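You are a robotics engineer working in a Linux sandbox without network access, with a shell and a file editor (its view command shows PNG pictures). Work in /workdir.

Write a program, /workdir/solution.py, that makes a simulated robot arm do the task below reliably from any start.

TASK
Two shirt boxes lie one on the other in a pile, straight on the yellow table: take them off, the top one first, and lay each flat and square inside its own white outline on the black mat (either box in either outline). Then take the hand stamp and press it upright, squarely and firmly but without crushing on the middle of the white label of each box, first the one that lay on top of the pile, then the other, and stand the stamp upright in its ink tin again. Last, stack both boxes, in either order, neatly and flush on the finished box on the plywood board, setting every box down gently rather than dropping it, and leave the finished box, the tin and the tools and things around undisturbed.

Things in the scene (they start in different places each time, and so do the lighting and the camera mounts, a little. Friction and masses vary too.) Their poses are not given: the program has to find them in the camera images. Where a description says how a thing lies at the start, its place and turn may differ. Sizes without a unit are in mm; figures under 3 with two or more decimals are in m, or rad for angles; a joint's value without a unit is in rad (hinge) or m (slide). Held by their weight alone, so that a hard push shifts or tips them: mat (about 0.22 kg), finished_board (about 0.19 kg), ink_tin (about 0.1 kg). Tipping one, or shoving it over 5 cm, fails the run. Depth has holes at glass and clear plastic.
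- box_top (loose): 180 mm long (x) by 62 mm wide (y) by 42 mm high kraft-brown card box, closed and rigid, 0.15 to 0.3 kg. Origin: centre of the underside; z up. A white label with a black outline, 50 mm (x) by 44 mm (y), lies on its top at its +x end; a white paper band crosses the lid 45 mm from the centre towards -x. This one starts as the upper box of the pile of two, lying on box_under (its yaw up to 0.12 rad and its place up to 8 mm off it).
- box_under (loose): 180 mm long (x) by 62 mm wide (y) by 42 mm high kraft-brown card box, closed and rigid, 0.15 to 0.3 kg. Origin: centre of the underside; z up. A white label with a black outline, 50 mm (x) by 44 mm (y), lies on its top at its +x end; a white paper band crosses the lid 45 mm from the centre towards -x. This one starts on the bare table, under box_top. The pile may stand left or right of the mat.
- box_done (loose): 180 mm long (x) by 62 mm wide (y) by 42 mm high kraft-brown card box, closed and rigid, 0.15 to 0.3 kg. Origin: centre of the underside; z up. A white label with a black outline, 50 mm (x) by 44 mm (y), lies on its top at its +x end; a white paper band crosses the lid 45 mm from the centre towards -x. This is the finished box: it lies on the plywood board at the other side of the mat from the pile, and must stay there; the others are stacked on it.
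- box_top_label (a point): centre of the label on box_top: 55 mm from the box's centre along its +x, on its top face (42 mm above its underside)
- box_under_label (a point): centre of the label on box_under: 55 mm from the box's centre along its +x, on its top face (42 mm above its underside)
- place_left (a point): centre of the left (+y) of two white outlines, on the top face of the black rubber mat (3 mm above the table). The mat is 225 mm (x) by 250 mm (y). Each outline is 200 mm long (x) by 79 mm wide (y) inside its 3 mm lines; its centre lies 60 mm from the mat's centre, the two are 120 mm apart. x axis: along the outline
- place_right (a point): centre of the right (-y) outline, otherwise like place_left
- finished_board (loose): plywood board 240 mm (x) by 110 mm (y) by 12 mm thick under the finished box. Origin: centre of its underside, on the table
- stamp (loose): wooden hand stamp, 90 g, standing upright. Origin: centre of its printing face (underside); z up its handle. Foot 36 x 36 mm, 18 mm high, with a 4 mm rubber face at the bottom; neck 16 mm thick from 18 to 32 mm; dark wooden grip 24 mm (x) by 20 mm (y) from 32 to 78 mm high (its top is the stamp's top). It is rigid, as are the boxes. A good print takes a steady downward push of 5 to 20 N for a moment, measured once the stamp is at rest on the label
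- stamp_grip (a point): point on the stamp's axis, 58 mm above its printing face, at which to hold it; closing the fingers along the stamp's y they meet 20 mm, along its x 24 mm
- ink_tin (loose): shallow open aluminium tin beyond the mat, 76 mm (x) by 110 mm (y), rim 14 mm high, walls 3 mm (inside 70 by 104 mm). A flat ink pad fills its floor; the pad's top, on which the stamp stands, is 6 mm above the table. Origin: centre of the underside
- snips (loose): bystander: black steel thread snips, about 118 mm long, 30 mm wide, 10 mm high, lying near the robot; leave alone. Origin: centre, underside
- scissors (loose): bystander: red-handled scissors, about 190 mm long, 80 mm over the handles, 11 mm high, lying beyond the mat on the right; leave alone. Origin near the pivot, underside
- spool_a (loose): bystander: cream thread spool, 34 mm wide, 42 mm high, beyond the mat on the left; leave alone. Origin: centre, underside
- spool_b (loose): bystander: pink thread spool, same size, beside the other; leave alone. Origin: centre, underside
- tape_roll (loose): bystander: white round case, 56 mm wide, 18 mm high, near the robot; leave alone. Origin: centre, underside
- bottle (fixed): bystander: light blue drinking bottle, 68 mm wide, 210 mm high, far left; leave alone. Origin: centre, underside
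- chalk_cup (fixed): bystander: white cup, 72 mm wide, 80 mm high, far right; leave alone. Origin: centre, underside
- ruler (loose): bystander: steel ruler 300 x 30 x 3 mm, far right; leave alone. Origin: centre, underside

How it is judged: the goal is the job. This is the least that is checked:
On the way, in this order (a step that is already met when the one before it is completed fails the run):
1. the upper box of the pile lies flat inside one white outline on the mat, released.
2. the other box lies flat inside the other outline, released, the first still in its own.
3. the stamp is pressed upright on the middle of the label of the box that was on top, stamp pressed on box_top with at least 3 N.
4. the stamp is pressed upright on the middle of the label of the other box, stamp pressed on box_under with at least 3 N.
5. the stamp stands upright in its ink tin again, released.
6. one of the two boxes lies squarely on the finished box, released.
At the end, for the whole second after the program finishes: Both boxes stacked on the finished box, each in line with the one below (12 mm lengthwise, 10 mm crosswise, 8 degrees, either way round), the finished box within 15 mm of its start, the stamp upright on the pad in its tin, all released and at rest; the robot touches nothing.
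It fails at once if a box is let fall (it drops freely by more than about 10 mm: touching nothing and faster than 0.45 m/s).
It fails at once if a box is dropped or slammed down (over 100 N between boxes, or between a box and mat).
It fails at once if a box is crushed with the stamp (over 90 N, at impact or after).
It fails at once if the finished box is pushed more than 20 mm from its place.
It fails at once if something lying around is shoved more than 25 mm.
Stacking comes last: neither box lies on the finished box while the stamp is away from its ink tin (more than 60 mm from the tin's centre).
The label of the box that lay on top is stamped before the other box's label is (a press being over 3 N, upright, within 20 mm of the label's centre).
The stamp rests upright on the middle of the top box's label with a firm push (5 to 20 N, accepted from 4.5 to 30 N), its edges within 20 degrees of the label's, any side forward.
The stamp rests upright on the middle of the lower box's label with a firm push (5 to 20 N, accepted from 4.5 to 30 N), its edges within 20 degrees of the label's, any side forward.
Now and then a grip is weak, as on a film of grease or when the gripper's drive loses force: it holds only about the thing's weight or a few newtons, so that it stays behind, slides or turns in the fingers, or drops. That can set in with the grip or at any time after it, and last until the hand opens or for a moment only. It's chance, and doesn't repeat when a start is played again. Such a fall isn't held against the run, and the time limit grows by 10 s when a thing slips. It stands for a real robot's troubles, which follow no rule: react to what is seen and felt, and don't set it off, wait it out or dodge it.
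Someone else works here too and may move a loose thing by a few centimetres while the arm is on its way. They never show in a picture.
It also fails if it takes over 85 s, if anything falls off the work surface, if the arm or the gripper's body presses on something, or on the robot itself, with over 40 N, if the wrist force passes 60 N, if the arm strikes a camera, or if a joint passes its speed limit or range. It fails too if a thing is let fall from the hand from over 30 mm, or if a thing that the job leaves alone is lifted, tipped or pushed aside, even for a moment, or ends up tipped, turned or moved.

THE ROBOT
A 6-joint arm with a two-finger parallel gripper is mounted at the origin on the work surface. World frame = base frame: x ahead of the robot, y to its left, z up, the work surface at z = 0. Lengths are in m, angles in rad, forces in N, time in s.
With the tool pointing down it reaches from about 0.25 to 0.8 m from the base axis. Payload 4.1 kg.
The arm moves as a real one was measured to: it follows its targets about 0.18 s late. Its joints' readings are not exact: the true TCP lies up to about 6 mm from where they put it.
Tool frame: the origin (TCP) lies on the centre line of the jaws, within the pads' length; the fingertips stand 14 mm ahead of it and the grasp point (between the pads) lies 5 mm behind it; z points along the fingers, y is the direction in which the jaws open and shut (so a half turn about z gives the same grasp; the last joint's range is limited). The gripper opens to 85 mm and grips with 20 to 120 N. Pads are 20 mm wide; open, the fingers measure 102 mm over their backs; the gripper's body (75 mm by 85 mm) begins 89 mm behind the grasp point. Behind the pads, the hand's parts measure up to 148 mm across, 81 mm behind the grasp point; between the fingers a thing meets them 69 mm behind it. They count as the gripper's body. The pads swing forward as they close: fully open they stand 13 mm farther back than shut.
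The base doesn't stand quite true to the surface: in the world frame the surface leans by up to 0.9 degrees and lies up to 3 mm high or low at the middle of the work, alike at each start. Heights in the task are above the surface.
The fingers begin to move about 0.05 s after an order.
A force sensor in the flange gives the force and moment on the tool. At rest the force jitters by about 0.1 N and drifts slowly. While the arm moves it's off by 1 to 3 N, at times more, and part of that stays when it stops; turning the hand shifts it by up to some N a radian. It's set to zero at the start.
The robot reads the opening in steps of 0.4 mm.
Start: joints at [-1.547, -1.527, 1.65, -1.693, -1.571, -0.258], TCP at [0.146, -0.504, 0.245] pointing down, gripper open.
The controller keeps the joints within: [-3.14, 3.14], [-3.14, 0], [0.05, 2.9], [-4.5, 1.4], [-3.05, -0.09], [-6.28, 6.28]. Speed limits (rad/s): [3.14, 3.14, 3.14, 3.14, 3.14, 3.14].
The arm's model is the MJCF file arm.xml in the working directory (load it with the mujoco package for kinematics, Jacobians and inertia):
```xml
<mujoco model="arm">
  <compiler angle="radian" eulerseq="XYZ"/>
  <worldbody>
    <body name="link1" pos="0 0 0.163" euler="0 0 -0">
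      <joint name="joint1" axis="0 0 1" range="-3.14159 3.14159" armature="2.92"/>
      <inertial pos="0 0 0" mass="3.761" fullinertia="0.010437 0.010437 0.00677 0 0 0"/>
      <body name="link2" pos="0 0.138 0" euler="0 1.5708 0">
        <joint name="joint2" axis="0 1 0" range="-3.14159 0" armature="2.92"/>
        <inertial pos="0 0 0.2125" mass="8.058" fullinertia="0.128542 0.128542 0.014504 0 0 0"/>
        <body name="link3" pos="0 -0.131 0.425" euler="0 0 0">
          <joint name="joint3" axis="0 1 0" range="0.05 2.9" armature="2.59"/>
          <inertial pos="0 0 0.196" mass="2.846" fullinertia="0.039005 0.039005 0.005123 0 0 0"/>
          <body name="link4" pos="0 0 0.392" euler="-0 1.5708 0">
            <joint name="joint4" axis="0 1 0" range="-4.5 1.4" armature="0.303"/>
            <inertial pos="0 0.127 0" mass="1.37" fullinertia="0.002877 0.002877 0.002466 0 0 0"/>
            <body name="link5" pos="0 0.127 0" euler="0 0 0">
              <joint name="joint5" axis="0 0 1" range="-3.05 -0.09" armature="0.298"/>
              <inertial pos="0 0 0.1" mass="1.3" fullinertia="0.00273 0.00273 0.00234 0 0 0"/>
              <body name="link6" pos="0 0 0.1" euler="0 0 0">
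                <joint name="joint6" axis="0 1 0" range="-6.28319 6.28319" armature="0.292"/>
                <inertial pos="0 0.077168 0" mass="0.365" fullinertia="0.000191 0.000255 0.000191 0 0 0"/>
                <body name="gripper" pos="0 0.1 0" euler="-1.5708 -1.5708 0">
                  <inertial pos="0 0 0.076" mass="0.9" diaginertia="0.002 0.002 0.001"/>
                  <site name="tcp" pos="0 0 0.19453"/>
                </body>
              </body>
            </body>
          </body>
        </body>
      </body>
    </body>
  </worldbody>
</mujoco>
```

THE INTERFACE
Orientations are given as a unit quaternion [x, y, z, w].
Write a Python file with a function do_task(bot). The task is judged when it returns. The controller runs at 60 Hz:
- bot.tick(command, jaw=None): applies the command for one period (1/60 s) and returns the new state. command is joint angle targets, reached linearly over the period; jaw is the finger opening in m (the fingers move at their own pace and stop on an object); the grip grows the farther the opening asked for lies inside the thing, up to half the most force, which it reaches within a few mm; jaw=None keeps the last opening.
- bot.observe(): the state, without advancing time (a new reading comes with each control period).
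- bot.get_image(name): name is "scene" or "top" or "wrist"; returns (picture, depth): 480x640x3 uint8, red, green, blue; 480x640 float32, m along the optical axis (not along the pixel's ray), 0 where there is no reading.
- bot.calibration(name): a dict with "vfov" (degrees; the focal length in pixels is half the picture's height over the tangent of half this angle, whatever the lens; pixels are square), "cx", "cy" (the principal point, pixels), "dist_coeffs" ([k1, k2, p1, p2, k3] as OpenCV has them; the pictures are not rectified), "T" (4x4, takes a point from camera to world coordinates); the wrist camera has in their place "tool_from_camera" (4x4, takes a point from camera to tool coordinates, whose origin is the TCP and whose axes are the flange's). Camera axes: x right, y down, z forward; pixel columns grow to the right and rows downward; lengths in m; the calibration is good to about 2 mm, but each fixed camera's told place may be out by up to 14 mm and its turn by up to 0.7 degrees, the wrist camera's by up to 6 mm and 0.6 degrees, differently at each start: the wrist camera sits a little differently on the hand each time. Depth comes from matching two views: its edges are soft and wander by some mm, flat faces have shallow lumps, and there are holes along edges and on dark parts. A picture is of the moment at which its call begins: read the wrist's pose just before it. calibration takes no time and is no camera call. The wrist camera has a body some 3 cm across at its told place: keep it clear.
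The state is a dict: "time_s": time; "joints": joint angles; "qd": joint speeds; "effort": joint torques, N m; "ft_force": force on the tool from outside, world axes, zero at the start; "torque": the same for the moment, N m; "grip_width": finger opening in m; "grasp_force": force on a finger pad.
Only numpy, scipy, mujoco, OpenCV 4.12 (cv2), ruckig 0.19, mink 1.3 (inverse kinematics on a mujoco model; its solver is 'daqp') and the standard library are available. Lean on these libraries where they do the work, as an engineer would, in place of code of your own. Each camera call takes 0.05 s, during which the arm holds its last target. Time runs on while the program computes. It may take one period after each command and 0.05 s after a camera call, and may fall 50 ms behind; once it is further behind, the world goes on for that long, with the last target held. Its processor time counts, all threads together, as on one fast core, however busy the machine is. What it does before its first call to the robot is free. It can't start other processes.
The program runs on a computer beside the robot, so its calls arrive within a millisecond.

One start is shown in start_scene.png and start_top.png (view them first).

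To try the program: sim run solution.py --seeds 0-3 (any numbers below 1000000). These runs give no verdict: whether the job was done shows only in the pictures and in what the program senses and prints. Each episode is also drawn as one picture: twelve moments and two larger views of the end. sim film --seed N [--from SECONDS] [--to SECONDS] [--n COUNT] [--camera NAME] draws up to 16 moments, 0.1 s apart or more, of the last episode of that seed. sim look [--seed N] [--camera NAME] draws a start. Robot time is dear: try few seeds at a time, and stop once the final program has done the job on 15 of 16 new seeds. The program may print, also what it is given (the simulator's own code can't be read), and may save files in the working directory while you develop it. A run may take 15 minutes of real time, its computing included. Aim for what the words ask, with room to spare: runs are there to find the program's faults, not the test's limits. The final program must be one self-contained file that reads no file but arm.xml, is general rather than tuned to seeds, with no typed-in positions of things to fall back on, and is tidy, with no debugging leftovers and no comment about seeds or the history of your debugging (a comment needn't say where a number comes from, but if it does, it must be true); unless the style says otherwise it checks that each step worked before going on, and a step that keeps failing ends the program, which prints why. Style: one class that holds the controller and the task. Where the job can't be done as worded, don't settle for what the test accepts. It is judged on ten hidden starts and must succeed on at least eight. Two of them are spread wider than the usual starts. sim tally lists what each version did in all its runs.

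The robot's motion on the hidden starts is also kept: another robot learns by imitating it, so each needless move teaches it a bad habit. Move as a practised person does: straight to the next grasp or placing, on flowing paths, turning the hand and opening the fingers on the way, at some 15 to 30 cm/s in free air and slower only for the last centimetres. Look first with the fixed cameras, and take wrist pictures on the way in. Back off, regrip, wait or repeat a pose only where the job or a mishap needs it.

View /workdir/start_scene.png

View /workdir/start_top.png

```bash
cd /workdir; ls -la; cat arm.xml | head -5; sim --help; sim run --help; sim film --help; sim look --help; nproc; python -V
```

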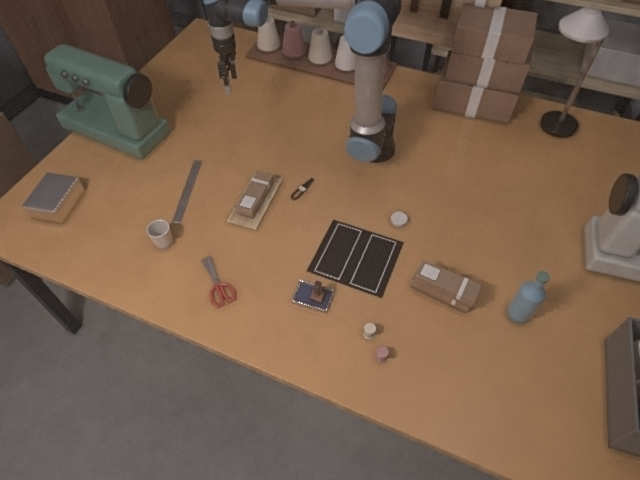

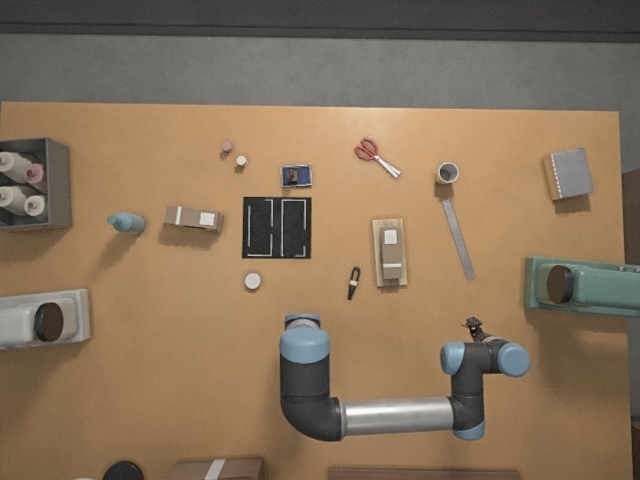

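```text
total 764
drwxr-xr-x  3 agent agent   4096 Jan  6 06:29 .
drwxr-xr-x 23 root  root    4096 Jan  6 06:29 ..
-rw-r--r--  1 agent agent   1909 Jan  1  1970 arm.xml
drwxr-xr-x  2 agent agent   4096 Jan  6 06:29 pics
-rw-r--r--  1 agent agent 378082 Jan  1  1970 start_scene.png
-rw-r--r--  1 agent agent 384481 Jan  1  1970 start_top.png
<mujoco model="arm">
  <compiler angle="radian" eulerseq="XYZ"/>
  <worldbody>
    <body name="link1" pos="0 0 0.163" euler="0 0 -0">
      <joint name="joint1" axis="0 0 1" range="-3.14159 3.14159" armature="2.92"/>
usage: sim [-h] {run,look,film,tally} ...

positional arguments:
  {run,look,film,tally}

options:
  -h, --help            show this help message and exit
usage: sim run [-h] [--seeds SEEDS] [--film] program

positional arguments:
  program

options:
  -h, --help     show this help message and exit
  --seeds SEEDS
  --film
usage: sim film [-h] [--seed SEED] [--from START] [--to STOP] [--n N]
                [--camera CAMERA]

options:
  -h, --help       show this help message and exit
  --seed SEED
  --from START
  --to STOP
  --n N
  --camera CAMERA
usage: sim look [-h] [--seed SEED] [--camera CAMERA]

options:
  -h, --help       show this help message and exit
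  --seed SEED
  --camera CAMERA
4
Python 3.13.15
```

```bash
cd /workdir; mkdir -p data; cat > grab.py <<'E'
import numpy as np, pickle, os, time
def do_task(bot):
    d={'state':bot.observe()}
    for n in ('scene','top','wrist'):
        d[n]=bot.get_image(n); d[n+'_cal']=bot.calibration(n)
        print(n,d[n+'_cal'])
    print(d['state'])
    k=len([f for f in os.listdir('data') if f.startswith('start')])
    pickle.dump(d,open('data/start_%d_%d.pkl'%(k,os.getpid()),'wb'))
E
sim run grab.py --seeds 0-1; ls data pics; sim tally
```

```text
seed 0: ran (1.45 s)
  peaks (forces smoothed over 0.04 s; joint_speed as a share of its limit): {'wrist_N': 0.02, 'joint_speed': 0.0}
  printed:
    scene {'vfov': 52.5344122533916, 'cx': 313.4529873403932, 'cy': 229.3569375312152, 'dist_coeffs': array([0.00693277, 0.        , 0.        , 0.        , 0.        ]), 'T': array([[-0.4137202 ,  0.72223978, -0.55426104,  1.3497728 ],
           [ 0.91021872,  0.34042953, -0.23581691,  0.3480664 ],
           [ 0.01837047, -0.602061  , -0.79823874,  1.33686104],
           [ 0.        ,  0.        ,  0.        ,  1.        ]])}
    top {'vfov': 54.424253403336785, 'cx': 317.1417652737024, 'cy': 225.2735258008111, 'dist_coeffs': array([0.00026535, 0.        , 0.        , 0.        , 0.        ]), 'T': array([[-0.01303998, -0.99588498,  0.08968312,  0.3557311 ],
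           [-0.99990427,  0.01340239,  0.00343997, -0.05110559],
           [-0.00462778, -0.08962968, -0.99596441,  1.68159548],
           [ 0.        ,  0.        ,  0.        ,  1.        ]])}
    wrist {'vfov': 58.25298501311323, 'cx': 315.3866520146155, 'cy': 238.98597826647233, 'dist_coeffs': array([-0.03666969,  0.        ,  0.        ,  0.        ,  0.        ]), 'tool_from_camera': array([[-2.50977764e-05, -9.65478382e-01, -2.60483193e-01,
             7.68589016e-02],
           [ 9.99999087e-01, -3.76236797e-04,  1.29816721e-03,
            -1.53292044e-03],
           [-1.35135574e-03, -2.60482922e-01,  9.65477509e-01,
            -1.74113871e-01],
           [ 0.00000000e+00,  0.00000000e+00,  0.00000000e+00,
             1.00000000e+00]])}
    {'time_s': 0.0, 'joints': array([-1.5471  , -1.527096,  1.649604, -1.6932  , -1.5708  , -0.258108]), 'qd': array([ 5.86579188e-04, -3.62314696e-04, -1.36986240e-03, -3.79672786e-04,
           -9.28717988e-04,  5.01292771e-05]), 'effort': array([-2.19329665e-02, -2.49533191e+01, -2.29603273e+01, -2.53829414e+00,
           -1.43605840e-03,  7.06711453e-03]), 'ft_force': array([0., 0., 0.]), 'torque': array([-4.31535742e-05, -6.07184576e-04,  3.67292265e-04]), 'grasp_force': 0.0, 'grip_width': 0.085579}
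seed 1: ran (1.45 s)
  peaks (forces smoothed over 0.04 s; joint_speed as a share of its limit): {'wrist_N': 0.02, 'joint_speed': 0.0}
  printed:
    scene {'vfov': 52.5344122533916, 'cx': 313.4529873403932, 'cy': 229.3569375312152, 'dist_coeffs': array([0.00693277, 0.        , 0.        , 0.        , 0.        ]), 'T': array([[-0.3913578 ,  0.73012328, -0.56014201,  1.35634999],
           [ 0.92014759,  0.31903521, -0.22703512,  0.32695342],
           [ 0.0129414 , -0.60426529, -0.79667809,  1.29226555],
           [ 0.        ,  0.        ,  0.        ,  1.        ]])}
    top {'vfov': 54.424253403336785, 'cx': 317.1417652737024, 'cy': 225.2735258008111, 'dist_coeffs': array([0.00026535, 0.        , 0.        , 0.        , 0.        ]), 'T': array([[-0.0201895 , -0.99518273,  0.09593601,  0.32747163],
           [-0.99971127,  0.02134515,  0.01103495, -0.03790818],
           [-0.01302956, -0.09568552, -0.99532633,  1.69707514],
           [ 0.        ,  0.        ,  0.        ,  1.        ]])}
    wrist {'vfov': 58.25298501311323, 'cx': 315.3866520146155, 'cy': 238.98597826647233, 'dist_coeffs': array([-0.03666969,  0.        ,  0.        ,  0.        ,  0.        ]), 'tool_from_camera': array([[-2.50977764e-05, -9.65478382e-01, -2.60483193e-01,
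             7.68591556e-02],
           [ 9.99999087e-01, -3.76236797e-04,  1.29816721e-03,
            -1.53546908e-03],
           [-1.35135574e-03, -2.60482922e-01,  9.65477509e-01,
            -1.74113103e-01],
           [ 0.00000000e+00,  0.00000000e+00,  0.00000000e+00,
             1.00000000e+00]])}
    {'time_s': 0.0, 'joints': array([-1.5471  , -1.527096,  1.649604, -1.6932  , -1.5708  , -0.258096]), 'qd': array([-1.75270819e-04,  1.74736426e-04, -1.20737293e-03,  3.29922970e-05,
            1.19127277e-03,  1.01140903e-03]), 'effort': array([-1.80996830e-02, -2.49764990e+01, -2.29515784e+01, -2.53566900e+00,
            1.80975013e-02,  1.64576108e-02]), 'ft_force': array([0., 0., 0.]), 'torque': array([0.00703761, 0.00469147, 0.00265185]), 'grasp_force': 0.0, 'grip_width': 0.085579}
2 run
data:
start_0_898.pkl
start_1_899.pkl

pics:
version 1, grab.py: 2 runs, on seeds 0-1; peak wrist force 0 N, highest fall 0 mm, largest shift of a thing to be left alone 0 mm
The program as it stands hasn't run.
```

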